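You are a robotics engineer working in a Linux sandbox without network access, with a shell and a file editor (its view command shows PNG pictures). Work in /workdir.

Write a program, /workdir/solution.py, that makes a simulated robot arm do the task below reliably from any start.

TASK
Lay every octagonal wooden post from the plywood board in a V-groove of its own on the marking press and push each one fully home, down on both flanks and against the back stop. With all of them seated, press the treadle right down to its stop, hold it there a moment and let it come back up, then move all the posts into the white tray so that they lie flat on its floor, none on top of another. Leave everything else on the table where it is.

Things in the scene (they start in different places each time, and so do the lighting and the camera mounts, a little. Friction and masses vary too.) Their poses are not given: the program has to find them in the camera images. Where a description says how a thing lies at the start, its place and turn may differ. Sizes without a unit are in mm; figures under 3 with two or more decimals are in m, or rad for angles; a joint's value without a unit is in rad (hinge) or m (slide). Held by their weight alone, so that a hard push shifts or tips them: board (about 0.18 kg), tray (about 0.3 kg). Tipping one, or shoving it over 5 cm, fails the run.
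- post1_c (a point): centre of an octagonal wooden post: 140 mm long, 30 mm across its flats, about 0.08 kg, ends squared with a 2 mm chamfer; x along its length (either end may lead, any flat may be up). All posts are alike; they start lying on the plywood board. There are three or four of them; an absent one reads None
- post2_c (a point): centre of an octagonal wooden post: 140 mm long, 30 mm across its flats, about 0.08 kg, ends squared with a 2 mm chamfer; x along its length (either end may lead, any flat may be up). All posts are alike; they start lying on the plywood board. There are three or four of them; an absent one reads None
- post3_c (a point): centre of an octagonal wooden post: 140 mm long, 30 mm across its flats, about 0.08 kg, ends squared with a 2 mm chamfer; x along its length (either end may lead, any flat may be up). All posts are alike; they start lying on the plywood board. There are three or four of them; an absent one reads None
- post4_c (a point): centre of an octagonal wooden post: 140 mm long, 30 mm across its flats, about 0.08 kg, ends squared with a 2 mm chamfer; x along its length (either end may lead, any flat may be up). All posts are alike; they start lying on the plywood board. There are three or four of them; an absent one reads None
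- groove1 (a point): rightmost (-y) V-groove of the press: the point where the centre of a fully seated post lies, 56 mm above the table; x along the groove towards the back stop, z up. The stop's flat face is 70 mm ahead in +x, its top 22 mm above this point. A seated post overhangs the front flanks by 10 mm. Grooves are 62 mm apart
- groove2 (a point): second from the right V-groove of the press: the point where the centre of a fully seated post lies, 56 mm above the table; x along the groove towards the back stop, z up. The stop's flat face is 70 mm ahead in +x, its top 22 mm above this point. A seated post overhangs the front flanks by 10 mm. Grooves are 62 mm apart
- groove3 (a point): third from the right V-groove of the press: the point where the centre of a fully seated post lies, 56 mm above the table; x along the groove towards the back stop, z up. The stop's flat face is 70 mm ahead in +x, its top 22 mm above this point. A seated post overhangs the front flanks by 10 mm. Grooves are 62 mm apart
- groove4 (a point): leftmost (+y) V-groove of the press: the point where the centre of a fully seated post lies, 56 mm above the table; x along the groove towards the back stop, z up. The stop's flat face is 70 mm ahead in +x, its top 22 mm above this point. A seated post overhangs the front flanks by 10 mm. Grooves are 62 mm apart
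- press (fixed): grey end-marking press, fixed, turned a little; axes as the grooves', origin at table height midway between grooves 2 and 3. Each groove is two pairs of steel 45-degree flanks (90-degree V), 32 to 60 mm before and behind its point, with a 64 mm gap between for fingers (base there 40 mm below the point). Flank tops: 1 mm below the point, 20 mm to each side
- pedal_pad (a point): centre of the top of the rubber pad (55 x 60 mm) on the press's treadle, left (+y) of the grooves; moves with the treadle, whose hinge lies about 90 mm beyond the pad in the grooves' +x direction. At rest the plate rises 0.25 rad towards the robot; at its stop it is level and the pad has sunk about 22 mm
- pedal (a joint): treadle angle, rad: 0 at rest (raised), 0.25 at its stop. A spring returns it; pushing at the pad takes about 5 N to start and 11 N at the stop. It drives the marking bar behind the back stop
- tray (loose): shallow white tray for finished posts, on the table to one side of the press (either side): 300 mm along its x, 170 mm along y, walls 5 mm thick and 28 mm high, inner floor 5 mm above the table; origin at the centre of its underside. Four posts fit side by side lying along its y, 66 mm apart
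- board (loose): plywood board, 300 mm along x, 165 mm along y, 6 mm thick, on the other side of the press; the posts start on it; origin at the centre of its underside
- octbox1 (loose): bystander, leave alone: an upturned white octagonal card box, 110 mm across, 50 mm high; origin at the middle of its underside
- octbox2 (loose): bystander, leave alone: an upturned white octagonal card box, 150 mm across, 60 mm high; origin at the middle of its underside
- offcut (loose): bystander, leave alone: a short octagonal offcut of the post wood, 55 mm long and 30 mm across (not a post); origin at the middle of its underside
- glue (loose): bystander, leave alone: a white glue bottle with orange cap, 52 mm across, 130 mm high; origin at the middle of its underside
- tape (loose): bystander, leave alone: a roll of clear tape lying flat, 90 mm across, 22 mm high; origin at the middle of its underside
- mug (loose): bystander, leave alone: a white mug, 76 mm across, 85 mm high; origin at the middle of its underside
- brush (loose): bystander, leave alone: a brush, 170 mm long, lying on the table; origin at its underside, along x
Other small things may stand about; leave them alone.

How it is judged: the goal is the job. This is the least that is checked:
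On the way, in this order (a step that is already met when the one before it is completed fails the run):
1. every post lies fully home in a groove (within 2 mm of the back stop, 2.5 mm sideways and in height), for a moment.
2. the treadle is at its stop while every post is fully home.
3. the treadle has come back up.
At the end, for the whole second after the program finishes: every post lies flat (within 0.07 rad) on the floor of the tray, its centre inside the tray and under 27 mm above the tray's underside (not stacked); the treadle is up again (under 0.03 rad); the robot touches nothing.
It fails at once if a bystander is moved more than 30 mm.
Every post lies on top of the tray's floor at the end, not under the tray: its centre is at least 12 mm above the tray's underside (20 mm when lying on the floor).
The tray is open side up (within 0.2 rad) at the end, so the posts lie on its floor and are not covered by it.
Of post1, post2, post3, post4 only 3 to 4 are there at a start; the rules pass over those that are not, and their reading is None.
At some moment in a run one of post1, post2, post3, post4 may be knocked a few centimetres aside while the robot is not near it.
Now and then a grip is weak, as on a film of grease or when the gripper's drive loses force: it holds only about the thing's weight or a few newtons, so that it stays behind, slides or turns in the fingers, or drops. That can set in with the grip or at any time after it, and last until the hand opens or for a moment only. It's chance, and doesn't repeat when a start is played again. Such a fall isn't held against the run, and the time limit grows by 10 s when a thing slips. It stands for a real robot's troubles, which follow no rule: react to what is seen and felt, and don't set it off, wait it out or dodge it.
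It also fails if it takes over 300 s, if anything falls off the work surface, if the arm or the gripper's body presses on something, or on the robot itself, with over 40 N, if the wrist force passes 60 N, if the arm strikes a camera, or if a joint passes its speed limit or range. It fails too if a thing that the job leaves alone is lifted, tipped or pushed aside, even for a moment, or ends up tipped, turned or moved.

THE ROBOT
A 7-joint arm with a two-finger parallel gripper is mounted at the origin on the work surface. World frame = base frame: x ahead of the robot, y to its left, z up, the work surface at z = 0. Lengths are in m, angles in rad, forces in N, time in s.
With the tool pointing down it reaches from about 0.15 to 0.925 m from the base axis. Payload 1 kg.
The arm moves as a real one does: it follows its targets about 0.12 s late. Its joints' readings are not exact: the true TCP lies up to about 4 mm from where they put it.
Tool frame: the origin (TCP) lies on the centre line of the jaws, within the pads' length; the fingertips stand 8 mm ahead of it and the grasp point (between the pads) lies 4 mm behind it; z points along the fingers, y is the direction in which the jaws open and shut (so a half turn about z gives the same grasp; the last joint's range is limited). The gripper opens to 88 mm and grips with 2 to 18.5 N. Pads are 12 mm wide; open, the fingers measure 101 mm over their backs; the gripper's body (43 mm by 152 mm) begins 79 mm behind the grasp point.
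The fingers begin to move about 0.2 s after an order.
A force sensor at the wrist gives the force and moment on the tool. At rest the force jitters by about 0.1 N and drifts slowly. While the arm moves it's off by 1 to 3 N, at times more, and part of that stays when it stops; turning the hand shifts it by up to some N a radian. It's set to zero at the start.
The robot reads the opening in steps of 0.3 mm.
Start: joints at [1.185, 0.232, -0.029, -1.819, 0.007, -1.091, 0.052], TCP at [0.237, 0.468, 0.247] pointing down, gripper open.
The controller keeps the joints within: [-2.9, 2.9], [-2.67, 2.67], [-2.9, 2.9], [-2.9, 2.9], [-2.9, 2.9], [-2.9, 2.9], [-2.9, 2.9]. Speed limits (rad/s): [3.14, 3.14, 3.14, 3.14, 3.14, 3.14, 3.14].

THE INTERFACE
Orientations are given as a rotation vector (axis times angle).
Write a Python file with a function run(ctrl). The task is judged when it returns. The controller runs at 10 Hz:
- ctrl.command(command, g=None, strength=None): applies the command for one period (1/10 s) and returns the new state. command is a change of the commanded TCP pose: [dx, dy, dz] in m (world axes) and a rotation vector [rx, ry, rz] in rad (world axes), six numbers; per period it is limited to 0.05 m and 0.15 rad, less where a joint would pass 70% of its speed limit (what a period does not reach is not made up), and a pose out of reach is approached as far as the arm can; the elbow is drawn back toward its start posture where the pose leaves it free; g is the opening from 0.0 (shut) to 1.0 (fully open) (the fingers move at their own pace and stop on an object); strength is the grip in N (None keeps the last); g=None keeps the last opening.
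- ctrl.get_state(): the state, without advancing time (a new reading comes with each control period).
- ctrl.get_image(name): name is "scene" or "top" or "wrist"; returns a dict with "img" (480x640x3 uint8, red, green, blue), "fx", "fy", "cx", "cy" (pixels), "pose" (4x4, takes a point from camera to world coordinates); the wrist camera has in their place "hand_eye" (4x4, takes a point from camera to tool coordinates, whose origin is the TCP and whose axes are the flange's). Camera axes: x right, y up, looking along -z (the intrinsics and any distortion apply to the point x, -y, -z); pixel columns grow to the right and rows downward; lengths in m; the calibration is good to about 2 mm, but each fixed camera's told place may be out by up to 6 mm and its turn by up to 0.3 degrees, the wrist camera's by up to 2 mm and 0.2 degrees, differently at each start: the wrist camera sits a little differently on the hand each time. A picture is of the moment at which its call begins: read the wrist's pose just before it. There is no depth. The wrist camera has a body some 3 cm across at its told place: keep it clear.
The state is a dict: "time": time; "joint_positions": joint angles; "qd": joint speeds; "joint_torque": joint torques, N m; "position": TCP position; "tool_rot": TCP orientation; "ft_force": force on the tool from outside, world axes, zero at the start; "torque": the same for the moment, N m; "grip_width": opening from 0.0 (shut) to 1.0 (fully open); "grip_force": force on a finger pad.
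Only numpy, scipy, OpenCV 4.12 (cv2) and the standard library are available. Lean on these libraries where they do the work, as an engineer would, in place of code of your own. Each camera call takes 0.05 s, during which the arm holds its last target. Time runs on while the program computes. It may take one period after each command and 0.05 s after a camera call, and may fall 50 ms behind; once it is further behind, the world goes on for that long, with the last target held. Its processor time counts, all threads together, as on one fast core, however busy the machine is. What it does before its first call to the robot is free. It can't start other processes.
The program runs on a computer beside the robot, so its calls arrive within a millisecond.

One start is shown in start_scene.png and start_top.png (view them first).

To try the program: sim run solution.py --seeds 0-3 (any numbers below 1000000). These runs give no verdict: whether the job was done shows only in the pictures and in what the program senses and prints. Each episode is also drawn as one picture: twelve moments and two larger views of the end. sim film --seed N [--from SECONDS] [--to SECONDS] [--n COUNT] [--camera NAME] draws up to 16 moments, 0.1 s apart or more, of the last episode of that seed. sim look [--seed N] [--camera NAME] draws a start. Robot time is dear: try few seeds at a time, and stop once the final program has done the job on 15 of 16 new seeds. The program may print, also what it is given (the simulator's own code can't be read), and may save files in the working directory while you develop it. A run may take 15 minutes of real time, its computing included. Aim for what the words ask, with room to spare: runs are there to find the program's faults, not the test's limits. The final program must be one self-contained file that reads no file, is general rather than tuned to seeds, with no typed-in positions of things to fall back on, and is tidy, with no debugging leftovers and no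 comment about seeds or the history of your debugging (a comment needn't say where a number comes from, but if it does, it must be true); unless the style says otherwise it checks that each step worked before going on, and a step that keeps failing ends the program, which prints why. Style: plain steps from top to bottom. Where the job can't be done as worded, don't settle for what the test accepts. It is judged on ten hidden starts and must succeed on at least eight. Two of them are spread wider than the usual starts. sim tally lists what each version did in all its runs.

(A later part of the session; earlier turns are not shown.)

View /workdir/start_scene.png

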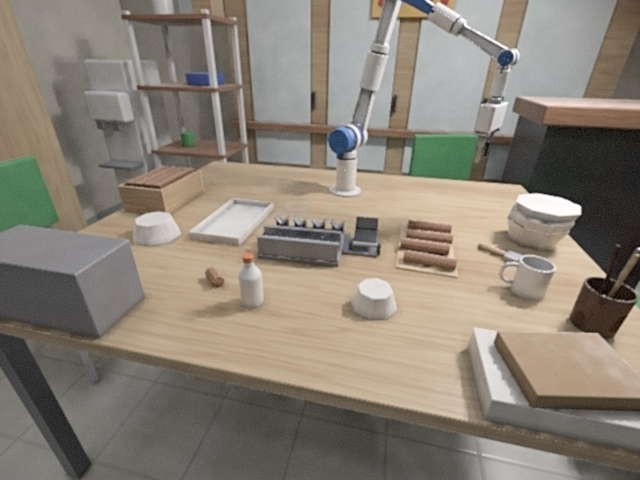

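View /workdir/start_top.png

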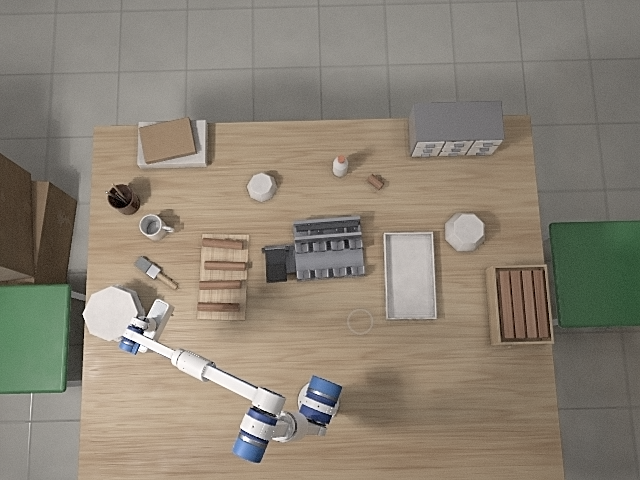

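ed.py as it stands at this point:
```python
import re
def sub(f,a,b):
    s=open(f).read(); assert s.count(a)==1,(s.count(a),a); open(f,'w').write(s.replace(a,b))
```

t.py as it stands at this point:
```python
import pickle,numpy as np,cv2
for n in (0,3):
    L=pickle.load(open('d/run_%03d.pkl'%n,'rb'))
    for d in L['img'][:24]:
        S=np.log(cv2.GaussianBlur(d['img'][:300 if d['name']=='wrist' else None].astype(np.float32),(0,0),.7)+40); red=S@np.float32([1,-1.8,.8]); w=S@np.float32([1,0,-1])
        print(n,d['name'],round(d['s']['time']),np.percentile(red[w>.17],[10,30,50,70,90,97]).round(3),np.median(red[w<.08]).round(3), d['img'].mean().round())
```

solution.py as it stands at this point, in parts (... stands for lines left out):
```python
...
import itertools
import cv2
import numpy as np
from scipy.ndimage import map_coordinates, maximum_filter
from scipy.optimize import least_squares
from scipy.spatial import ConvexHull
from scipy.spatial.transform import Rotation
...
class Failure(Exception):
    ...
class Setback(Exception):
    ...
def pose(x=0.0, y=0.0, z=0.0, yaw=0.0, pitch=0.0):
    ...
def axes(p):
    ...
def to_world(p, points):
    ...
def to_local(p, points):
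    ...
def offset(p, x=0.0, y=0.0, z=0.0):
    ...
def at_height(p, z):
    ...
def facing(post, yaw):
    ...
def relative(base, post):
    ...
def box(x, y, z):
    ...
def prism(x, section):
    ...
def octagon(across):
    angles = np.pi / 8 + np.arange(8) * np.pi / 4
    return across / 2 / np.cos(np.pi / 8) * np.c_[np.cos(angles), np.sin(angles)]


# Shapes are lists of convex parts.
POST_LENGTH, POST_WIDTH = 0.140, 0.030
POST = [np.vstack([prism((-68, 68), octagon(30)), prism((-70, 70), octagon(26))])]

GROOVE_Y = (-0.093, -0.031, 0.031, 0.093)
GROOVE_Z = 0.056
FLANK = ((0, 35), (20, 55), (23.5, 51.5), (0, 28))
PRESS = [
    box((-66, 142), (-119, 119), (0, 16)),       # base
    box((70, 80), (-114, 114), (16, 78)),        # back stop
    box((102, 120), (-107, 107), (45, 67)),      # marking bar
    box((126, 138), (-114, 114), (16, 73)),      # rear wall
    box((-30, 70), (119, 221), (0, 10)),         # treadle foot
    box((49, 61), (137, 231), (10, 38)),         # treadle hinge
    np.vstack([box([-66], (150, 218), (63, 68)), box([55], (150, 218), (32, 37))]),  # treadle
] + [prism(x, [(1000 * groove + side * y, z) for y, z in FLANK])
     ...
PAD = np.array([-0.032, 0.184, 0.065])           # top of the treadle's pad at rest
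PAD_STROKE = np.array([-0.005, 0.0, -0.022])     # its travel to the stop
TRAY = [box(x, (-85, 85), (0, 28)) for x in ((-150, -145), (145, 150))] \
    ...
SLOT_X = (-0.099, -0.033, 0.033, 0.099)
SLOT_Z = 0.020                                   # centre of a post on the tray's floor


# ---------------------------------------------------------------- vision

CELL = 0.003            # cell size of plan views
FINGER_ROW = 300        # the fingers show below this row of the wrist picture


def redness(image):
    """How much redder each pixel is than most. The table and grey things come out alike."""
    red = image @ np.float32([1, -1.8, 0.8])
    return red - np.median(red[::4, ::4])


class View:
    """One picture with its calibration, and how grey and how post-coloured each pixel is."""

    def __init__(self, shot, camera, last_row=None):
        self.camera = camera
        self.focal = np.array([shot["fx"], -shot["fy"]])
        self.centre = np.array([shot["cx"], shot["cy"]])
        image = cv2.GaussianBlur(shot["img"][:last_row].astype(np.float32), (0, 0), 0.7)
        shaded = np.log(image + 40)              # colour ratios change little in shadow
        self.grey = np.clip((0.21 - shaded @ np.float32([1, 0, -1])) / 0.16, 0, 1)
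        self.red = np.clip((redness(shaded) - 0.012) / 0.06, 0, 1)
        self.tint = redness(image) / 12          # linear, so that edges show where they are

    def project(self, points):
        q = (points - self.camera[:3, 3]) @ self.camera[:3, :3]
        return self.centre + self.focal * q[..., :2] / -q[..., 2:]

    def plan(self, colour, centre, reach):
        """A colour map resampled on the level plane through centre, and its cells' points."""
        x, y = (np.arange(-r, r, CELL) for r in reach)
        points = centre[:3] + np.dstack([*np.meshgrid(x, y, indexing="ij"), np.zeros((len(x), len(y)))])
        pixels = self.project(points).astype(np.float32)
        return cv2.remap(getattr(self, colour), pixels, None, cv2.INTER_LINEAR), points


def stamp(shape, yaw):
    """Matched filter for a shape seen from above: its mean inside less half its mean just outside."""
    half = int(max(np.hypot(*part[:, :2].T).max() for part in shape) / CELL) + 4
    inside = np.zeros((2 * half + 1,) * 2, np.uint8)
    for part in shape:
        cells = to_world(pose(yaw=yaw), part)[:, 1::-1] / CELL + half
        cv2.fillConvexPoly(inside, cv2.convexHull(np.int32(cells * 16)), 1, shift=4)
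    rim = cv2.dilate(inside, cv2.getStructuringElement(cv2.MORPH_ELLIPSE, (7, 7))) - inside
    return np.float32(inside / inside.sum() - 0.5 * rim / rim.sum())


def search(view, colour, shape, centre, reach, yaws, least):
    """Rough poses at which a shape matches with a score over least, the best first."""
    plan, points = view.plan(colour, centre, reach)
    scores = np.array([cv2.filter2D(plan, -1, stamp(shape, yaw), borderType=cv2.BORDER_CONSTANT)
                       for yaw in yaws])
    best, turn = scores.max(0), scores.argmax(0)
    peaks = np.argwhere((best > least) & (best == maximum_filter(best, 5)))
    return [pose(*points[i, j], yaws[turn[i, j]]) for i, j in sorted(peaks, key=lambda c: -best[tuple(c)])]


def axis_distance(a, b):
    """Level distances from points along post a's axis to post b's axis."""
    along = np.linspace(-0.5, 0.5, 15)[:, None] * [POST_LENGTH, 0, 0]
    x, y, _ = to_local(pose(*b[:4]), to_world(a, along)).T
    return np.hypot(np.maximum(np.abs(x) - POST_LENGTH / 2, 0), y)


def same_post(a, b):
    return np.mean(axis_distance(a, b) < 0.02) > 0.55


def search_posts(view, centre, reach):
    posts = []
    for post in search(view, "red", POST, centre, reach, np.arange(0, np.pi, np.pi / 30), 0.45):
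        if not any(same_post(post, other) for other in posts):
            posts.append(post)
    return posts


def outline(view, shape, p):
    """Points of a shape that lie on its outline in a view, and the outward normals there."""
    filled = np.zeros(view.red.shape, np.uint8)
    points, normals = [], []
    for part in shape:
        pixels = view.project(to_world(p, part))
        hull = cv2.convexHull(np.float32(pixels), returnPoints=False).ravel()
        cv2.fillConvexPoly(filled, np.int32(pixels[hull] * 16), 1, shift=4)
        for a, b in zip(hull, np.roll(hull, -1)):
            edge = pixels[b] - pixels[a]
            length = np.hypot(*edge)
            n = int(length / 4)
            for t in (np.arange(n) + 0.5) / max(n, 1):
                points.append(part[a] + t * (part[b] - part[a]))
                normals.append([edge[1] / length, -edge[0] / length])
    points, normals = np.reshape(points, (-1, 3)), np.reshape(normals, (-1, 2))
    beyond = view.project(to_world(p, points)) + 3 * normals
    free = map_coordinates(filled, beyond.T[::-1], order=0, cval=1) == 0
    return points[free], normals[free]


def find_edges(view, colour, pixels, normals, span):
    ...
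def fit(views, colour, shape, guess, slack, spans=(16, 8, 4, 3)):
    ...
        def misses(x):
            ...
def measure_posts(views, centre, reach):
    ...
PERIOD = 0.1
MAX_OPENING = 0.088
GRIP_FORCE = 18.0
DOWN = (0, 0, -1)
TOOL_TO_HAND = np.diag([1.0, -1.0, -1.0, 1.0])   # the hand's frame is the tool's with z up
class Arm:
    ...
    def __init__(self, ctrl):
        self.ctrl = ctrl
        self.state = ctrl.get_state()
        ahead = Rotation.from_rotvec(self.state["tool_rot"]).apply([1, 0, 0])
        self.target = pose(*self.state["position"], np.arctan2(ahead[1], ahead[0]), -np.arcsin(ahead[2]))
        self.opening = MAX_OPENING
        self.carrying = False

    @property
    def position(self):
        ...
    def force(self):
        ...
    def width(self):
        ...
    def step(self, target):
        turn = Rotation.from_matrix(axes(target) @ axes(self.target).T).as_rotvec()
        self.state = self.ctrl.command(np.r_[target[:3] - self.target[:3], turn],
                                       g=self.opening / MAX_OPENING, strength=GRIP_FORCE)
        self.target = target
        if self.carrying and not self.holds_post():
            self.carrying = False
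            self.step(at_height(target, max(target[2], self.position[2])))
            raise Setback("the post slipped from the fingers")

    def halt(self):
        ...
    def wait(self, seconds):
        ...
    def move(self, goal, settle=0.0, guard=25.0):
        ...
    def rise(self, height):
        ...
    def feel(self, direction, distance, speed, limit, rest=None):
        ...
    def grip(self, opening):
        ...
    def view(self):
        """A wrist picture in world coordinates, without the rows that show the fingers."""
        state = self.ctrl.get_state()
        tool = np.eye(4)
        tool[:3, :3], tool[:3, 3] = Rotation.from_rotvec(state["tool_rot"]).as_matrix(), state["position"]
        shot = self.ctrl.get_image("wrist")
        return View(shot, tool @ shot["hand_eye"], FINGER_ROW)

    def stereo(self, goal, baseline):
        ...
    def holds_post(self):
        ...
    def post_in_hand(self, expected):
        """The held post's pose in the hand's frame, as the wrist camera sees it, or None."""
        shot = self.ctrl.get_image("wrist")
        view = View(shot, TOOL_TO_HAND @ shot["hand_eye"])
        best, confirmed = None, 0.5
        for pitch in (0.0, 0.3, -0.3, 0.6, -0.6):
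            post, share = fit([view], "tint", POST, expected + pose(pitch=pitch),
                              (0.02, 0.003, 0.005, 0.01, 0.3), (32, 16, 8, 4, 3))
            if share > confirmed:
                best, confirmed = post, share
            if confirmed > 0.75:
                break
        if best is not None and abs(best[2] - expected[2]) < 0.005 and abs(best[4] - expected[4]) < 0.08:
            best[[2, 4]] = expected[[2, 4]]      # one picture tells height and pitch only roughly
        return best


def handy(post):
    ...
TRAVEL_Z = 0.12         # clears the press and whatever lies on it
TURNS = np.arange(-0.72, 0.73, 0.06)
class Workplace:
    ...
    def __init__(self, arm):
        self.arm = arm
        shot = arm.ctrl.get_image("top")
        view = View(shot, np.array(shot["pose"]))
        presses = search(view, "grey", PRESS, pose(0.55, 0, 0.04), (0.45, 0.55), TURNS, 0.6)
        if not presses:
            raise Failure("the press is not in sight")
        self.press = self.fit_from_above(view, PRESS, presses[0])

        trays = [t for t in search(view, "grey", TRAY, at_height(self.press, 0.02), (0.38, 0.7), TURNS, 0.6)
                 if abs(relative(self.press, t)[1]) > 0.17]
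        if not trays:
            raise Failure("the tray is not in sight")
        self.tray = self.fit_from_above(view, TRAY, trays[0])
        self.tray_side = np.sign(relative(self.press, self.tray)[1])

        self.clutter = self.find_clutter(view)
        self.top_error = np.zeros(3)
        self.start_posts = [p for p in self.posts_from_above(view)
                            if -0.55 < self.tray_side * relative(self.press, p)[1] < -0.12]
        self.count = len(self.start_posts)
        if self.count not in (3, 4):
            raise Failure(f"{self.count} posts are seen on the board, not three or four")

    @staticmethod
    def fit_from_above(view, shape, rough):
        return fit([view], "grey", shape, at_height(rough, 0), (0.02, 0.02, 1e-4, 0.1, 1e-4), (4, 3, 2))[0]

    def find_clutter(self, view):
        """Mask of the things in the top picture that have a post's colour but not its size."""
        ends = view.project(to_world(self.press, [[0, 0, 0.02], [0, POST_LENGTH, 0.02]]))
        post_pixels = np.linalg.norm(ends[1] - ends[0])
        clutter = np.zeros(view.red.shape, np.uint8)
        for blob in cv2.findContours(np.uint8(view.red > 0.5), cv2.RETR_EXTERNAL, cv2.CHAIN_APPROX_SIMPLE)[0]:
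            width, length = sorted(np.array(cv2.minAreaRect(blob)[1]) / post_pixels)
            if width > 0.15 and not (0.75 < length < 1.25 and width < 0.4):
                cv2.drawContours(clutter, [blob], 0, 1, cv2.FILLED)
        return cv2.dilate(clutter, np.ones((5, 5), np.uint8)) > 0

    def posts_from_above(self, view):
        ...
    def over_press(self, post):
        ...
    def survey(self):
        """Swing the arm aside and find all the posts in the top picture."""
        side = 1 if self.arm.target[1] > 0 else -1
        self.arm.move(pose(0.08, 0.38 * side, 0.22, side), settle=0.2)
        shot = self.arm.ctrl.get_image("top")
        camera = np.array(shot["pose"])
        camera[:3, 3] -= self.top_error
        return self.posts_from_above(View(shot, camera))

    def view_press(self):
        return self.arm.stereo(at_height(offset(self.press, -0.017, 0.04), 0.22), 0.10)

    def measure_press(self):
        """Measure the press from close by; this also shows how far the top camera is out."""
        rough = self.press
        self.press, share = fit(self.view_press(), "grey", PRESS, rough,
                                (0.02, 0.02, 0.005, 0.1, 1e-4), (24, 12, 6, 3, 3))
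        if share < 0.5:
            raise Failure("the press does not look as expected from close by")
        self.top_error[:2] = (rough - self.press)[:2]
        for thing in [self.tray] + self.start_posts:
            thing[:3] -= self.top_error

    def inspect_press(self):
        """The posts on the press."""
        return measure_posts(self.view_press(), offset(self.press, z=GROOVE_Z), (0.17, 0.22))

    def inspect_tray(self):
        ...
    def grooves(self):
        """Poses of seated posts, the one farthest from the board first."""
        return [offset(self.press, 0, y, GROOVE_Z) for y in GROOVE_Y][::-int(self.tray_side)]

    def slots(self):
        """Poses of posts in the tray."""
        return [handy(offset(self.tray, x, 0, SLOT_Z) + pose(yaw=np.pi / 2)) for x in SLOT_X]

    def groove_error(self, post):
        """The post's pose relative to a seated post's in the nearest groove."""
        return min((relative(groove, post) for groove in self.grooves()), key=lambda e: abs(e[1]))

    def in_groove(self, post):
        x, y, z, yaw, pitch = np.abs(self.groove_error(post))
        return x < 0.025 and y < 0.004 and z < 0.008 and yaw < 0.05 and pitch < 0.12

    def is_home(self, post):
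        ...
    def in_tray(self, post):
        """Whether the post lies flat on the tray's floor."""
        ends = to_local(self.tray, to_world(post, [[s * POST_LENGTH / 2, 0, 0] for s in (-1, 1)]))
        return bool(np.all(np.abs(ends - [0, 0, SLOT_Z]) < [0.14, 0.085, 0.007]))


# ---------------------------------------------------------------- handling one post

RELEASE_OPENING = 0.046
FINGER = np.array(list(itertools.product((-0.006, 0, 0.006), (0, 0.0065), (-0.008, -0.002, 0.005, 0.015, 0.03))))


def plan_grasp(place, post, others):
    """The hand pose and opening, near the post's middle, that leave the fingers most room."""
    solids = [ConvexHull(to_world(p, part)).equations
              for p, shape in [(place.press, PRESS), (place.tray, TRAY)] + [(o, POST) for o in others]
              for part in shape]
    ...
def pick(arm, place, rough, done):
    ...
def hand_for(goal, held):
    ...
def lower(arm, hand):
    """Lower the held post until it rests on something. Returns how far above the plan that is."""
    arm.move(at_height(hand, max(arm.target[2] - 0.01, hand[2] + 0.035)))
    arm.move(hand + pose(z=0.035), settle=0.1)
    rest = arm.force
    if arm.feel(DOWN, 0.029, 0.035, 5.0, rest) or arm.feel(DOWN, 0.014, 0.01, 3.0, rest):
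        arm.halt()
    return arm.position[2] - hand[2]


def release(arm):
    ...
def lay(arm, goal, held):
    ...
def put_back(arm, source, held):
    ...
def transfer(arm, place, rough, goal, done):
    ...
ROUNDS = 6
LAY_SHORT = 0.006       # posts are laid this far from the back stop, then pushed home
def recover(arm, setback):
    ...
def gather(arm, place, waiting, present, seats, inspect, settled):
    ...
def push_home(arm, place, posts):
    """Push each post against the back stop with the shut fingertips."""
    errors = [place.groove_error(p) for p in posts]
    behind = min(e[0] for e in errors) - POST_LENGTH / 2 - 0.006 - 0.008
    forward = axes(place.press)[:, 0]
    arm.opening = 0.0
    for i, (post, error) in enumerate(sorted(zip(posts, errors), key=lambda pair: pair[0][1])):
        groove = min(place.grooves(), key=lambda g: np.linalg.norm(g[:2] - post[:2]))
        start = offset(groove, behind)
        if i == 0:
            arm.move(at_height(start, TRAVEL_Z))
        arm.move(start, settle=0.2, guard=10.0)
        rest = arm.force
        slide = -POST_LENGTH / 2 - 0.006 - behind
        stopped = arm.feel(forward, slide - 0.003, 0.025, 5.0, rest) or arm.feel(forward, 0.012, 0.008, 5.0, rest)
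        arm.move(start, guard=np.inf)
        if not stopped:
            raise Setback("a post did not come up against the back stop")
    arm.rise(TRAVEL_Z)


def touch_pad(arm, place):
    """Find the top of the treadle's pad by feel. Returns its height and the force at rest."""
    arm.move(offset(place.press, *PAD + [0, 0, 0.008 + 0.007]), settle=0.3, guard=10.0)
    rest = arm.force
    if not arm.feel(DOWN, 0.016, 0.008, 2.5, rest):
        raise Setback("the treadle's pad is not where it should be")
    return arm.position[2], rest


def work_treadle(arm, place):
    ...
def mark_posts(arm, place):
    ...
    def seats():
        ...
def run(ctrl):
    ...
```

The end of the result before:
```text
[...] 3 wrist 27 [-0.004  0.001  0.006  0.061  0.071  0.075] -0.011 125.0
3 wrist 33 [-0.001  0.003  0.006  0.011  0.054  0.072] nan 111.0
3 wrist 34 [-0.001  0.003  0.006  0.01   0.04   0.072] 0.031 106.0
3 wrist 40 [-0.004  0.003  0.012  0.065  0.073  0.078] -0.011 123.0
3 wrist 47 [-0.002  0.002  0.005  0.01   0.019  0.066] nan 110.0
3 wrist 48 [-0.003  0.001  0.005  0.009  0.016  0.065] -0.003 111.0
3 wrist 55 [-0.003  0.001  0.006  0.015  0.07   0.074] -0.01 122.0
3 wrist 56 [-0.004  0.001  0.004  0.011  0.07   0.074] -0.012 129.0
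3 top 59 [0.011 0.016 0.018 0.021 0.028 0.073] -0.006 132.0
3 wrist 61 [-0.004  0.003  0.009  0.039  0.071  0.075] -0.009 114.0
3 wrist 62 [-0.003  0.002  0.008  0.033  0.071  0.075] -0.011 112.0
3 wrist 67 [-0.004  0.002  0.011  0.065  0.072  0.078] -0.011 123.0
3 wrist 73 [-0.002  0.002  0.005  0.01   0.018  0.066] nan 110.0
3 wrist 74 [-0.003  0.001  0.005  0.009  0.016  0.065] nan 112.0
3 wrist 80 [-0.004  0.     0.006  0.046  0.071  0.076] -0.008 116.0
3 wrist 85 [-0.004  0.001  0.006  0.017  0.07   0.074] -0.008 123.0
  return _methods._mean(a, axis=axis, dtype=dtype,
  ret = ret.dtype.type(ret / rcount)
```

```bash
cd /workdir; cat > t.py <<'E'
from ed import sub
s=open('p1.py').read()
a=s.index('def redness('); b=s.index('    def project(')
s=s[:a]+'''class View:
    """One picture with its calibration, and how grey and how post-coloured each pixel is."""

    def __init__(self, shot, camera, last_row=None):
        self.camera = camera
        self.focal = np.array([shot["fx"], -shot["fy"]])
        self.centre = np.array([shot["cx"], shot["cy"]])
        image = cv2.GaussianBlur(shot["img"][:last_row].astype(np.float32), (0, 0), 0.7) + 40
        logs = np.log(image)                     # colour ratios change little in shadow
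        self.grey = np.clip((0.21 - logs @ np.float32([1, 0, -1])) / 0.16, 0, 1)
        self.hue = logs @ np.float32([1, -1.8, 0.8])   # higher for posts than for table or board
        self.light = image[..., 1] / 150

    def table_hue(self):
        return float(np.median(self.hue[self.grey < 0.3]))

    def colour_posts(self, table_hue, contrast):
        """Add two maps of post colour: red to search in, tint (linear in light) to find edges in."""
        excess = (self.hue - table_hue) / contrast
        self.red = np.clip((excess - 0.15) / 0.6, 0, 1) * np.clip(1.5 - 2 * self.grey, 0, 1)
        self.tint = excess * self.light * (1 - 0.5 * self.grey) - 0.3 * self.grey
        return self

'''+s[b:]
s=s.replace('np.zeros(view.red.shape','np.zeros(view.grey.shape')
s=s.replace('''def stamp(shape, yaw):
    """Matched filter for a shape seen from above: its mean inside less half its mean just outside."""''','''def stamp(shape, yaw, rim_weight):
    """Matched filter for a shape seen from above: the mean inside less the weighted mean around."""''').replace('- 0.5 * rim /','- rim_weight * rim /').replace('yaws, least):','yaws, least, rim_weight=0.5):').replace('stamp(shape, yaw), b','stamp(shape, yaw, rim_weight), b')
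a=s.index('def search_posts('); b=s.index('def outline(')
s=s[:a]+'''def along_post(view, colour, post):
    """A colour map's values along the axis of a post."""
    pixels = view.project(to_world(post, 0.85 * POST_AXIS))
    return map_coordinates(getattr(view, colour), pixels.T[::-1], order=1)


def search_posts(view, centre, reach):
    """Rough poses of the unbroken, post-coloured bars near centre, the clearest first."""
    posts = []
    for post in search(view, "red", POST, centre, reach, POST_TURNS, 0.45):
        if np.percentile(along_post(view, "red", post), 12) > 0.4 and not any(same_post(post, p) for p in posts):
            posts.append(post)
    return posts


'''+s[b:]
s=s.replace('''    along = np.linspace(-0.5, 0.5, 15)[:, None] * [POST_LENGTH, 0, 0]
''','').replace('to_world(a, along)','to_world(a, POST_AXIS)').replace('''POST = [np''','''POST_AXIS = np.linspace(-0.5, 0.5, 21)[:, None] * [POST_LENGTH, 0, 0]
POST = [np''').replace('''wrist picture

''','''wrist picture
POST_TURNS = np.arange(0, np.pi, np.pi / 30)

''',1)
open('p1.py','w').write(s)
sub('p2.py','''        self.carrying = False

    @prop''','''        self.carrying = False
        self.palette = (0.0, 1.0)                # table hue and post contrast, once they are learnt

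    @prop''')
sub('p2.py','FINGER_ROW)','FINGER_ROW).colour_posts(*self.palette)')
sub('p2.py','TOOL_TO_HAND @ shot["hand_eye"])','TOOL_TO_HAND @ shot["hand_eye"]).colour_posts(*self.palette)')
sub('p2.py','''        self.clutter = self.find_clutter(view)
''','''        self.palette = self.learn_palette(view)
        self.clutter = self.find_clutter(view.colour_posts(*self.palette))
''')
sub('p2.py','''    def find_clutter(''','''    def learn_palette(self, view):
        """The table's hue, and how much redder the clearest post across the press from the tray is."""
        beside = at_height(offset(self.press, y=0.05 - 0.33 * self.tray_side), SLOT_Z)
        bars = search(view, "hue", POST, beside, (0.35, 0.2), POST_TURNS, 0.01, rim_weight=1.0)
        table = view.table_hue()
        contrast = np.median(along_post(view, "hue", bars[0])) - table if bars else 0.0
        if contrast < 0.015:
            raise Failure("no post stands out from the table")
        return table, float(contrast)

    def find_clutter(''')
sub('p2.py','View(shot, camera))','View(shot, camera).colour_posts(*self.palette))')
sub('p2.py','''    def view_press(self):
        return self.arm.stereo(at_height(offset(self.press, -0.017, 0.04), 0.22), 0.10)
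''','''    def view_press(self):
        return self.arm.stereo(at_height(offset(self.press, -0.017, 0.02), 0.22), 0.09)
''')
sub('p2.py','''        rough = self.press
        self.press, share = fit(self.view_press(), "grey", PRESS, rough,
                                (0.02, 0.02, 0.005, 0.1, 1e-4), (24, 12, 6, 3, 3))
''','''        rough, views = self.press, self.view_press()
        self.arm.palette = (np.mean([view.table_hue() for view in views]), self.palette[1])
        self.press, share = fit(views, "grey", PRESS, rough, (0.02, 0.02, 0.005, 0.1, 1e-4), (24, 12, 6, 3, 3))
''')
sub('p2.py','arm.feel(DOWN, 0.014, 0.01, 3.0, rest)','arm.feel(DOWN, 0.012, 0.01, 2.5, rest)')
E
python3 t.py; cat p1.py p2.py > solution.py; cat solution.py rec.py > dev.py
cat > ttop.py <<'E'
import pickle,numpy as np,vt,time,sys
from solution import *
np.set_printoptions(precision=3,suppress=True,linewidth=170)
d0=pickle.load(open('d/run_000.pkl','rb'))['img'][0]
class A:
    def get_image(s,n): return s.d
ims=[]
for s in range(1,71):
    a=A(); a.ctrl=a; a.d=dict(d0,img=cv2.imread(f'tops/{s}.png')[...,::-1].copy())
    im=a.d['img'][...,::-1].copy()
    try:
        w=Workplace(a); v=View(a.d,a.d['pose']).colour_posts(*w.palette); al=w.posts_from_above(v)
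        if len(al)!=w.count: print(s,'extra',al[w.count:])
        for p in al: cv2.polylines(im,[np.int32(v.project(to_world(p,POST_AXIS)))],False,(0,255,0))
        print(s,w.count,round(w.palette[1],3),end=' | ')
    except Failure as e: print(s,e)
    ims.append(cv2.putText(im[180:350,170:470].copy(),str(s),(5,20),0,.7,(0,0,255),2))
cv2.imwrite('m.png',np.vstack([np.hstack(ims[i:i+7]) for i in range(0,70,7)]))
E
python3 ttop.py
cat > t.py <<'E'
import pickle,numpy as np,vt,time
from solution import *
np.set_printoptions(precision=4,suppress=True,linewidth=150)
for r,press,ts,pal in ((0,[ 0.4358, -0.0652,  0.0026, -0.065 , -0.],(56.2,92.6,135.6),(.007,.089)),(3,[ 0.5986, -0.0289,  0.0018,  0.1283, -0.    ],(102,116.8),(.004,.065))):
  L=pickle.load(open('d/run_%03d.pkl'%r,'rb')); press=np.array(press)
  V=lambda d:View(d,vt.pose(d),300).colour_posts(*pal)
  for t in ts:
    n=[e for e in L['ev'] if abs(e[0]-t)<.05][0][2]; vs=[V(d) for d in L['img'][n-2:n]]; t=time.time()
    print(len(search_posts(vs[0],offset(press,z=.056),(.17,.22))),np.array([relative(press,p) for p in measure_posts(vs,offset(press,z=.056),(.17,.22))]),time.time()-t)
E
python3 t.py
```

View /workdir/m.png

```text
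1 4 0.089 | 2 4 0.062 | 3 4 0.069 | 4 4 0.065 | 5 4 0.071 | 6 4 0.046 | 7 4 0.066 | 8 4 0.057 | 9 4 0.044 | 10 3 0.068 | 11 4 0.047 | 12 4 0.071 | 13 3 0.054 | 14 3 0.067 | 15 3 0.063 | 16 4 0.096 | 17 3 0.047 | 18 4 0.086 | 19 3 0.049 | 20 3 0.06 | 21 3 0.058 | 22 4 0.095 | 23 3 0.075 | 24 4 0.071 | 25 4 0.04 | 26 4 0.054 | 27 4 0.08 | 28 3 0.084 | 29 4 0.051 | 30 3 0.093 | 31 4 0.097 | 32 4 0.085 | 33 3 0.066 | 34 3 0.067 | 35 3 0.065 | 36 4 0.067 | 37 3 0.069 | 38 4 0.077 | 39 3 0.065 | 40 4 0.083 | 41 4 0.091 | 42 3 0.065 | 43 3 0.061 | 44 3 0.046 | 45 4 0.107 | 46 4 0.071 | 47 4 0.086 | 48 3 0.112 | 49 4 0.05 | 50 4 0.087 | 51 4 0.104 | 52 3 0.062 | 53 3 0.08 | 54 4 0.087 | 55 4 0.077 | 56 3 0.032 | 57 4 0.078 | 58 4 0.089 | 59 4 0.089 | 60 3 0.07 | 61 3 0.1 | 62 4 0.059 | 63 4 0.069 | 64 4 0.072 | 65 3 0.039 | 66 3 0.08 | 67 3 0.049 | 68 3 0.049 | 69 3 0.043 | 70 4 0.066 | 4 [[-0.007   0.0307  0.0563 -0.0007 -0.    ]
 [-0.0165 -0.0319  0.053  -0.0009 -0.    ]
 [-0.0055  0.0926  0.0558 -0.0027  0.    ]
 [-0.0091 -0.0947  0.051  -0.0179  0.    ]] 0.27364087104797363
4 [[ 0.0003  0.0307  0.0565  0.0001 -0.    ]
 [-0.0009 -0.0313  0.0545  0.0013 -0.    ]
 [-0.0004  0.0926  0.0556 -0.0036 -0.    ]
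 [-0.0011 -0.0946  0.0512 -0.0187  0.    ]] 0.2972903251647949
4 [[ 0.0002  0.0307  0.0564 -0.0006 -0.    ]
 [-0.0012 -0.0315  0.0537  0.0035 -0.    ]
 [-0.      0.0926  0.0556  0.0005  0.    ]
 [-0.001  -0.0946  0.0512 -0.0196  0.    ]] 0.27581262588500977
4 [[-0.0016 -0.0954  0.0531 -0.0079  0.    ]
 [-0.001   0.03    0.0576 -0.0034  0.    ]
 [-0.0004  0.092   0.0573 -0.0025  0.    ]
 [-0.0016 -0.0324  0.0552 -0.0099  0.    ]] 0.49852418899536133
4 [[-0.001   0.0301  0.0576 -0.0038  0.    ]
 [-0.0014 -0.0954  0.053  -0.0097  0.    ]
 [-0.0005  0.0921  0.0572 -0.0022  0.    ]
 [-0.0015 -0.0324  0.0554 -0.0092  0.    ]] 0.2944962978363037
```

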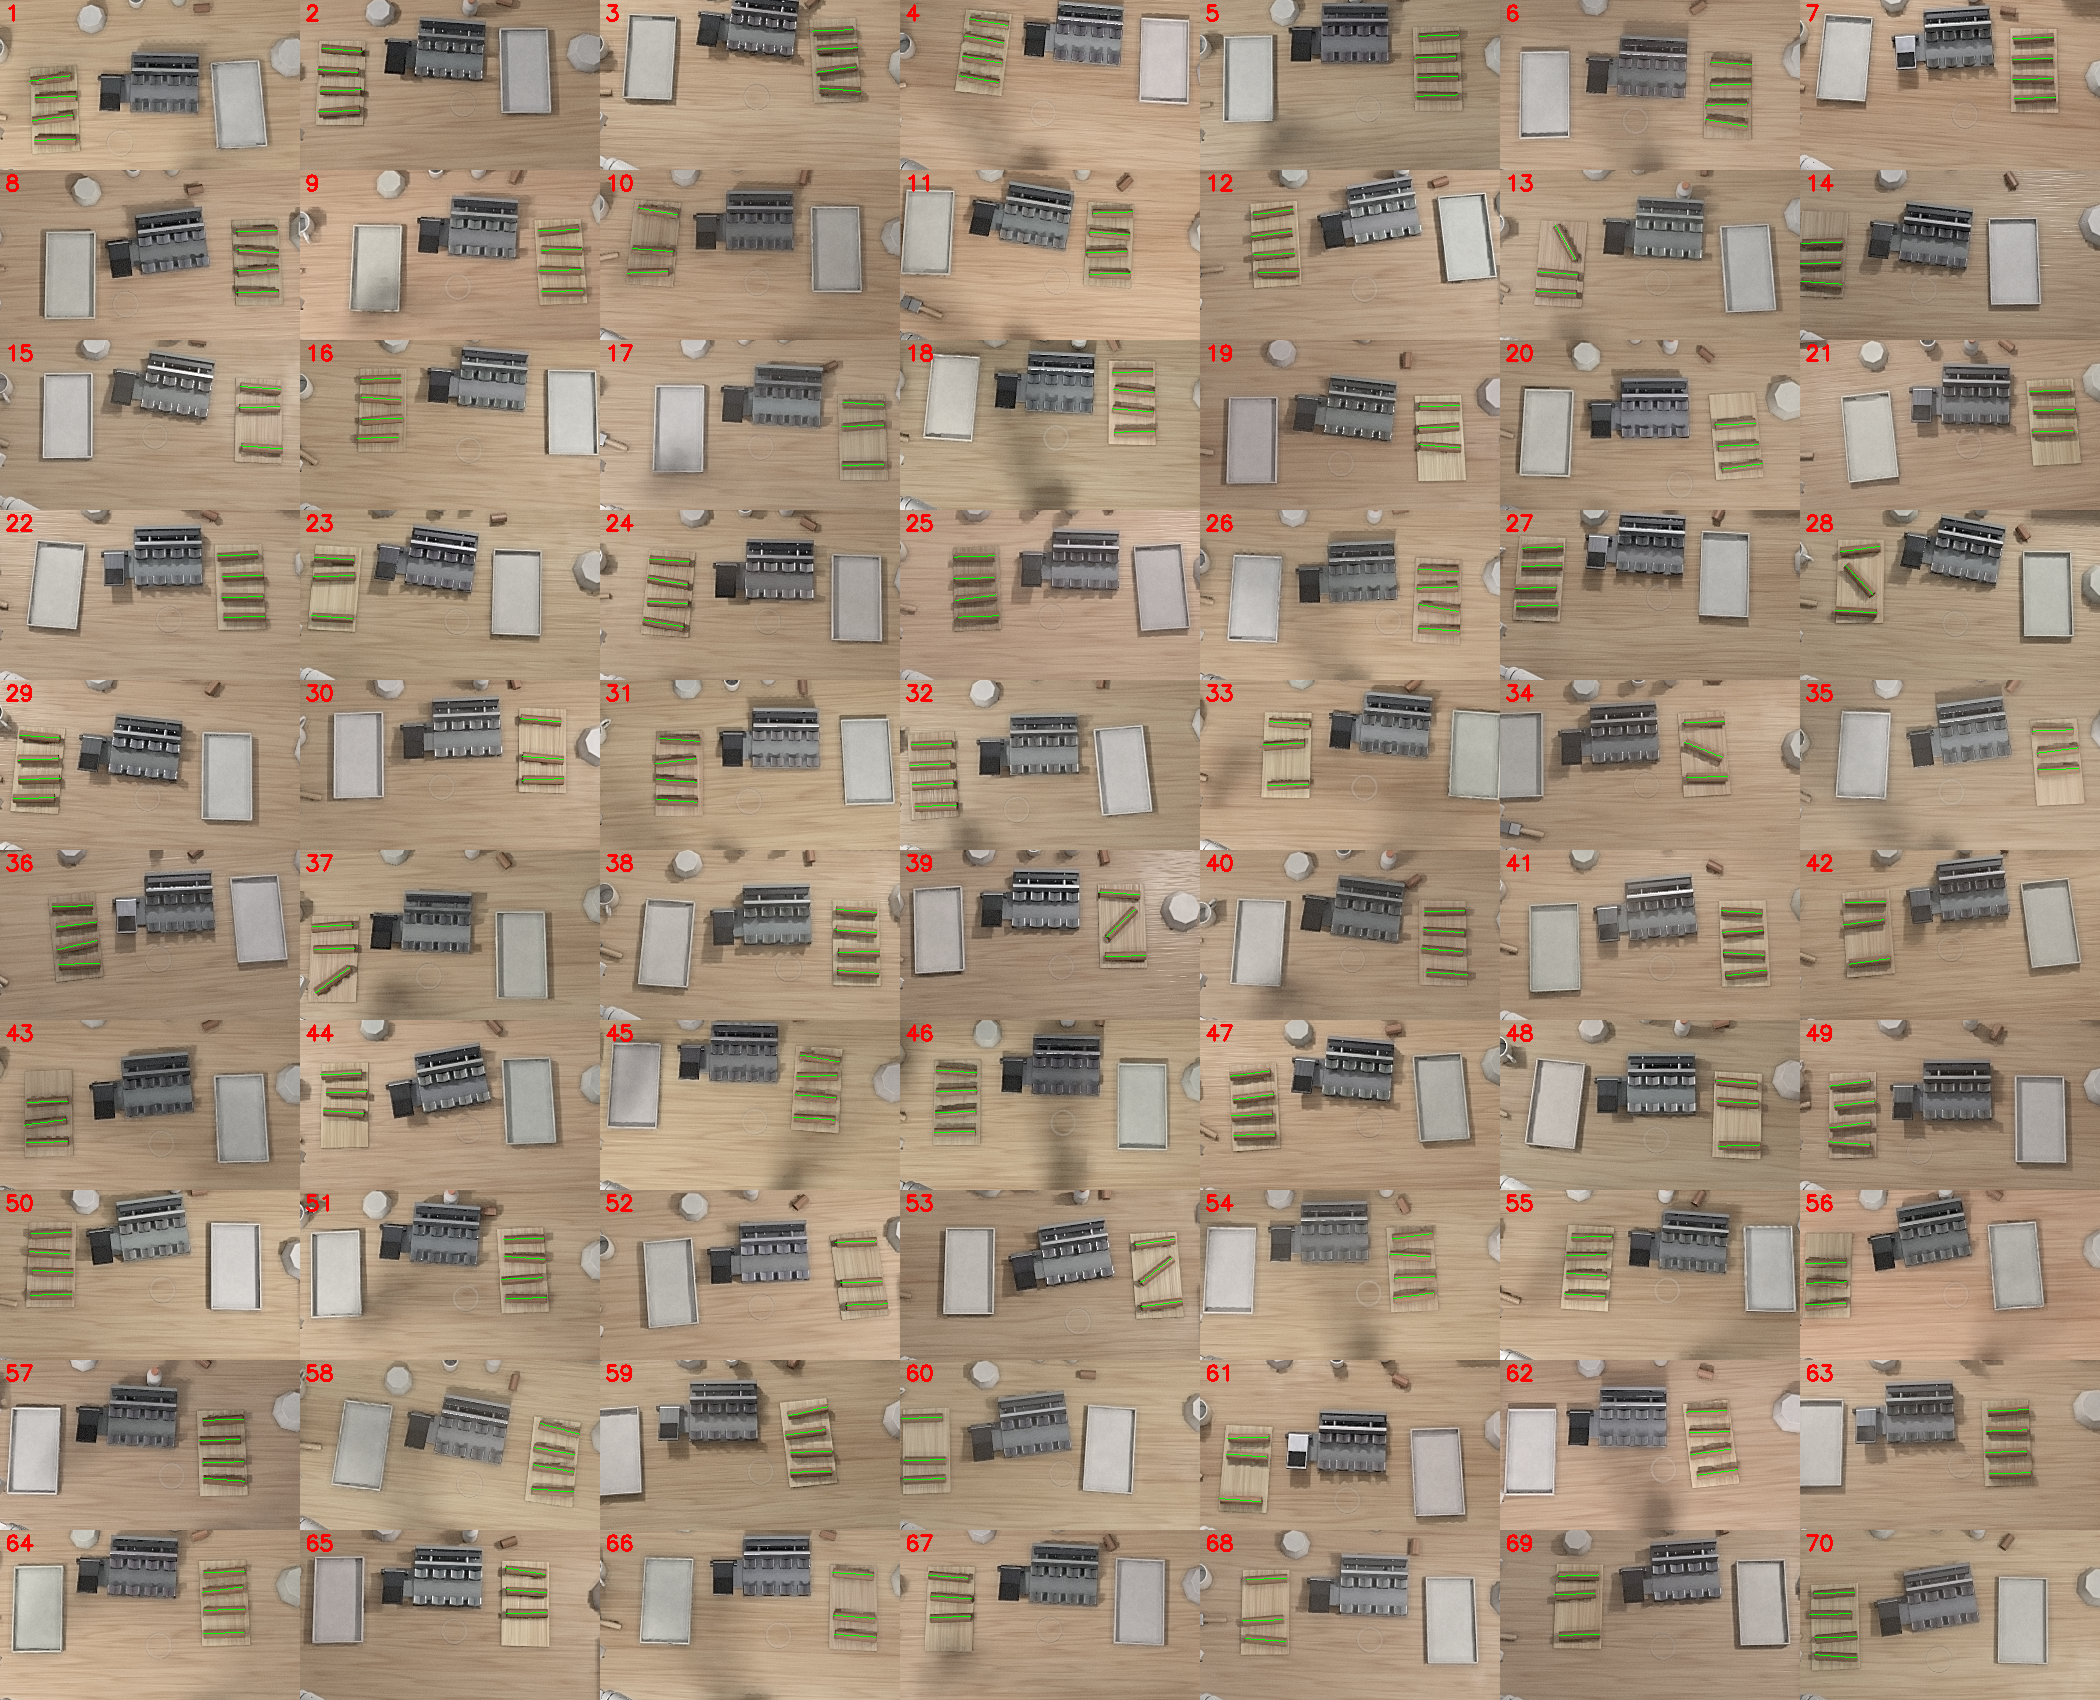

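```bash
cd /workdir; cat > t.py <<'E'
from ed import sub
sub('p2.py','''            if width > 0.15 and not (0.75 < length < 1.25 and width < 0.4):''','''            area = cv2.contourArea(blob) / post_pixels ** 2
            if width > 0.15 and not (0.75 < length < 1.45 and area < 0.6):   # one post, or two touching''')
sub('p2.py','''        """The posts on the press."""
        return measure_posts(self.view_press(), offset(self.press, z=GROOVE_Z), (0.17, 0.22))
''','''        """The posts on the press. For one in a groove, only its place along the groove is open."""
        views = self.view_press()
        posts = measure_posts(views, offset(self.press, z=GROOVE_Z), (0.17, 0.22))
        for i, post in enumerate(posts):
            if self.in_groove(post):
                guess = offset(self.nearest_groove(post), self.groove_error(post)[0])
                posts[i] = fit(views, "tint", POST, guess, (0.005, 0.002, 1e-5, 1e-4, 1e-4), (4, 3))[0]
        return posts
''')
sub('p2.py','''    def groove_error(self, post):
        """The post's pose relative to a seated post's in the nearest groove."""
        return min((relative(groove, post) for groove in self.grooves()), key=lambda e: abs(e[1]))
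''','''    def nearest_groove(self, post):
        return min(self.grooves(), key=lambda groove: np.linalg.norm(groove[:2] - post[:2]))

    def groove_error(self, post):
        """The post's pose relative to that of a post fully home."""
        return relative(self.nearest_groove(post), post)
''')
sub('p2.py','> -0.0015','> -0.002')
s=open('p2.py').read()
a=s.index('    errors = [place.groove_error(p)'); b=s.index('def touch_pad')
s=s[:a]+'''    home = -POST_LENGTH / 2 - PAD_WIDTH / 2      # the hand's place along the groove with a post home
    behind = home + min(place.groove_error(p)[0] for p in posts) - 0.008
    forward = axes(place.press)[:, 0]
    grooves = sorted(map(place.nearest_groove, posts), key=lambda groove: groove[1])
    arm.opening = 0.0
    arm.move(at_height(offset(grooves[0], behind), TRAVEL_Z))
    for groove in grooves:
        start = offset(groove, behind)
        arm.move(start, settle=0.2, guard=10.0)
        rest = arm.force
        stopped = arm.feel(forward, home - behind - 0.003, 0.025, 5.0, rest) \\
            or arm.feel(forward, 0.013, 0.008, 5.0, rest)
        short = home - to_local(groove, arm.position)[0]
        arm.move(start, guard=np.inf)
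        if not stopped or short > 0.005:
            raise Setback("a post did not come up against the back stop")
    arm.rise(TRAVEL_Z)


'''+s[b:]
s=s.replace('''RELEASE_OPENING = 0.046
''','''RELEASE_OPENING = 0.046
PAD_WIDTH = 0.012
''').replace("        arm.move(start, guard=np.inf)\n","        arm.move(start, guard=np.inf)\n")
open('p2.py','w').write(s)
E
python3 t.py; cat > mk.sh <<'E'
cat p1.py p2.py > solution.py; sed 's/^        arm.move(start, guard=np.inf)/        print("short %.4f"%short,end=" "); arm.move(start, guard=np.inf)/' solution.py | cat - rec.py > dev.py
E
sh mk.sh; python3 ttop.py | tr '|' '\n' | grep -vE '^ *[0-9]+ [34] 0' ; time sim run dev.py --seeds 56,6
```

```text
 11 extra [array([0.756, 0.642, 0.02 , 0.524, 0.   ]), array([0.735, 0.657, 0.02 , 0.838, 0.   ])]
 29 extra [array([0.752, 0.654, 0.02 , 0.   , 0.   ])]
 37 extra [array([0.711, 0.654, 0.02 , 0.524, 0.   ])]
 54 extra [array([0.746, 0.664, 0.02 , 0.524, 0.   ])]
 56 extra [array([0.449, 0.421, 0.02 , 1.571, 0.   ])]
 57 extra [array([0.738, 0.662, 0.02 , 0.   , 0.   ])]
 60 extra [array([0.765, 0.659, 0.02 , 0.524, 0.   ])]
 62 extra [array([0.689, 0.694, 0.02 , 0.   , 0.   ]), array([0.695, 0.67 , 0.02 , 0.524, 0.   ])]
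 65 extra [array([ 0.25 , -0.568,  0.02 ,  0.   ,  0.   ])]
 
seed 56: ran (118.82 s, 1.77 s of it while the program computed)
  peaks (forces smoothed over 0.04 s; joint_speed as a share of its limit): {'wrist_N': 25.85, 'joint_speed': 0.33}
  printed:
    3.8 measure_press (array([0.5721, 0.0242, 0.0022, 0.136 , 0.    ]), array([ 0.0077, -0.0113,  0.    ]))
    found the press, the tray and 3 posts
    7.0 plan_grasp (array([ 0.3639,  0.4078,  0.0216,  1.6118, -0.    ]), array([0., 0., 0., 0., 0.]), 0.054)
    12.9 post_in_hand (array([0., 0., 0., 0., 0.]), array([-0.0021, -0.0006,  0.    ,  0.0015,  0.    ]), 0.0296)
    15.9 lower -0.0024
    20.3 plan_grasp (array([0.5107, 0.4098, 0.0225, 1.5242, 0.    ]), array([0., 0., 0., 0., 0.]), 0.054)
    25.9 post_in_hand (array([0., 0., 0., 0., 0.]), array([-0.0026, -0.0005,  0.    ,  0.0035,  0.    ]), 0.0296)
    28.9 lower -0.0018
    33.2 plan_grasp (array([0.4409, 0.4066, 0.0227, 1.4603, 0.    ]), array([0., 0., 0., 0., 0.]), 0.054)
    38.8 post_in_hand (array([0., 0., 0., 0., 0.]), array([-0.0027, -0.0006,  0.    ,  0.0007,  0.    ]), 0.0296)
    41.7 lower -0.0008
    45.3 inspect_press [[-0.0031 -0.0004 -0.     -0.      0.    ]
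     [-0.0051  0.0008 -0.     -0.      0.    ]
     [-0.002  -0.0002  0.      0.      0.    ]]
    short 0.0006 short 0.0015 short 0.0024 56.6 inspect_press [[-0.0013  0.0007 -0.     -0.     -0.    ]
     [-0.0012 -0.0003 -0.     -0.      0.    ]
     [-0.0013 -0.0003  0.      0.      0.    ]]
    60.4 touch_pad 0.0718
    68.5 touch_pad 0.0718
    71.5 inspect_press [[-0.0013  0.0008 -0.     -0.      0.    ]
     [-0.0015 -0.0005 -0.     -0.      0.    ]
     [-0.0014 -0.0003  0.     -0.      0.    ]]
    72 s: treadle worked with every post home
    75.2 inspect_tray (array([ 0.4864, -0.2552, -0.0004,  0.03  , -0.    ]), array([], dtype=float64))
    78.6 plan_grasp (array([ 0.5859, -0.0688,  0.059 ,  0.1315,  0.    ]), array([0., 0., 0., 0., 0.]), 0.054)
    84.6 post_in_hand (array([0., 0., 0., 0., 0.]), array([-0.0027, -0.0007,  0.    ,  0.0035,  0.    ]), 0.0296)
    87.4 lower 0.0028
    92.1 plan_grasp (array([ 0.5764, -0.0075,  0.0594,  0.1363, -0.    ]), array([0., 0., 0., 0., 0.]), 0.054)
    98.0 post_in_hand (array([0., 0., 0., 0., 0.]), array([ 0.0007, -0.0009,  0.    ,  0.0005,  0.    ]), 0.0296)
    100.5 lower 0.0051
    105.2 plan_grasp (array([0.5671, 0.0543, 0.0594, 0.1344, 0.    ]), array([0., 0., 0., 0., 0.]), 0.054)
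    111.0 post_in_hand (array([0., 0., 0., 0., 0.]), array([ 0.0012, -0.001 ,  0.    ,  0.0001,  0.    ]), 0.0296)
    113.7 lower 0.0031
    117.3 inspect_tray (array([ 0.4863, -0.2551, -0.0003,  0.0296, -0.    ]), array([[-0.0008,  0.0995,  0.0205,  0.0015, -0.    ],
           [ 0.0012,  0.033 ,  0.0234, -0.0012, -0.    ],
           [ 0.0004, -0.0335,  0.0244,  0.0024, -0.    ]]))
    117 s: every post lies flat in the tray
    d/run_499.pkl
seed 6: ran (162.32 s, 1.52 s of it while the program computed)
  peaks (forces smoothed over 0.04 s; joint_speed as a share of its limit): {'wrist_N': 27.11, 'joint_speed': 0.3}
  printed:
    3.9 measure_press (array([ 0.5   , -0.0346,  0.0036, -0.0489, -0.    ]), array([ 0.0005, -0.0093,  0.    ]))
    found the press, the tray and 4 posts
    7.3 plan_grasp (array([ 0.5567, -0.3097,  0.025 , -1.6727,  0.    ]), array([0., 0., 0., 0., 0.]), 0.054)
    13.3 post_in_hand (array([0., 0., 0., 0., 0.]), array([ 0.0012, -0.001 ,  0.    , -0.0015,  0.    ]), 0.0296)
    16.1 lower -0.001
    20.4 plan_grasp (array([ 0.4806, -0.3069,  0.0245, -1.5498,  0.    ]), array([0., 0., 0., 0., 0.]), 0.054)
    26.1 post_in_hand (array([0., 0., 0., 0., 0.]), array([ 0.0013, -0.001 ,  0.    , -0.0012,  0.    ]), 0.0296)
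    28.9 lower -0.0007
    33.5 plan_grasp (array([ 0.4108, -0.2938,  0.0245, -1.5755,  0.    ]), array([0., 0., 0., 0., 0.]), 0.054)
    39.4 post_in_hand (array([0., 0., 0., 0., 0.]), array([ 0.0005, -0.0011,  0.    , -0.0014,  0.    ]), 0.0296)
    42.1 lower -0.0004
    46 s: no post where one was expected; looking again
    50.2 inspect_press [[-0.0073 -0.0006 -0.      0.     -0.    ]
     [-0.0058 -0.0003 -0.      0.     -0.    ]
     [-0.0048 -0.0008 -0.     -0.     -0.    ]]
    52.5 survey [[ 0.507   0.0584  0.056   0.      0.    ]
     [ 0.501  -0.0646  0.056   0.      0.    ]
     [ 0.504  -0.0016  0.056   0.      0.    ]
     [ 0.363  -0.2236  0.02    1.3614  0.    ]]
    57.3 plan_grasp (array([ 0.3654, -0.2274,  0.0245, -1.7494,  0.    ]), array([0., 0., 0., 0., 0.]), 0.054)
    63.4 post_in_hand (array([0., 0., 0., 0., 0.]), array([ 0.0015, -0.0011,  0.    , -0.0007,  0.    ]), 0.0296)
    66.0 lower 0.0002
    69.6 inspect_press [[-0.0075 -0.0005 -0.      0.     -0.    ]
     [-0.0085  0.0001 -0.      0.     -0.    ]
     [-0.0053 -0.0003 -0.      0.     -0.    ]
     [-0.0049 -0.0008 -0.     -0.     -0.    ]]
    short -0.0020 short -0.0011 short -0.0001 short 0.0009 85.3 inspect_press [[ 0.     -0.0006 -0.     -0.     -0.    ]
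     [-0.0001 -0.0009 -0.     -0.     -0.    ]
     [-0.0003 -0.0002  0.      0.     -0.    ]
     [-0.0005  0.0001 -0.      0.     -0.    ]]
    89.1 touch_pad 0.0723
    97.3 touch_pad 0.0723
    100.3 inspect_press [[-0.0001 -0.0006 -0.      0.     -0.    ]
     [-0.0002 -0.0008 -0.     -0.     -0.    ]
     [-0.0004 -0.0002  0.      0.     -0.    ]
     [-0.      0.0002 -0.      0.     -0.    ]]
    100 s: treadle worked with every post home
    103.9 inspect_tray (array([0.4396, 0.3341, 0.003 , 0.0316, 0.    ]), array([], dtype=float64))
    107.3 plan_grasp (array([ 0.5034,  0.0578,  0.0579, -0.0499,  0.    ]), array([0., 0., 0., 0., 0.]), 0.054)
    113.2 post_in_hand (array([0., 0., 0., 0., 0.]), array([ 0.0002, -0.0006,  0.    ,  0.0083,  0.    ]), 0.0296)
    116.3 lower -0.0018
    121.1 plan_grasp (array([ 0.5016, -0.0044,  0.06  , -0.0482,  0.    ]), array([0., 0., 0., 0., 0.]), 0.054)
    126.9 post_in_hand (array([0., 0., 0., 0., 0.]), array([ 0.0001, -0.0007,  0.    ,  0.0041,  0.    ]), 0.0296)
    129.8 lower 0.0001
    134.6 plan_grasp (array([ 0.4995, -0.067 ,  0.0579, -0.0484,  0.    ]), array([0., 0., 0., 0., 0.]), 0.054)
    140.3 post_in_hand (array([0., 0., 0., 0., 0.]), array([ 0.0001, -0.0007,  0.    ,  0.0073,  0.    ]), 0.0296)
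    143.6 lower -0.002
    148.3 plan_grasp (array([ 0.4972, -0.1294,  0.0582, -0.0479,  0.    ]), array([0., 0., 0., 0., 0.]), 0.054)
    154.1 post_in_hand (array([0., 0., 0., 0., 0.]), array([ 0.0003, -0.0006,  0.    ,  0.0057,  0.    ]), 0.0296)
    157.2 lower -0.0017
    160.8 inspect_tray (array([0.4397, 0.3341, 0.0029, 0.0317, 0.    ]), array([[ 0.0002,  0.0321,  0.0213,  0.0024,  0.    ],
           [ 0.0012,  0.098 ,  0.0197,  0.0043,  0.    ],
           [-0.0008, -0.1002,  0.0196, -0.0015,  0.    ],
           [ 0.    , -0.0345,  0.0204,  0.002 ,  0.    ]]))
    161 s: every post lies flat in the tray
    d/run_477.pkl
seed 6 drawn, picture: /workdir/pics/film_8_6.png
seed 56 drawn, picture: /workdir/pics/film_8_56.png
2 run

real	3m27.235s
user	0m0.044s
sys	0m0.008s
```

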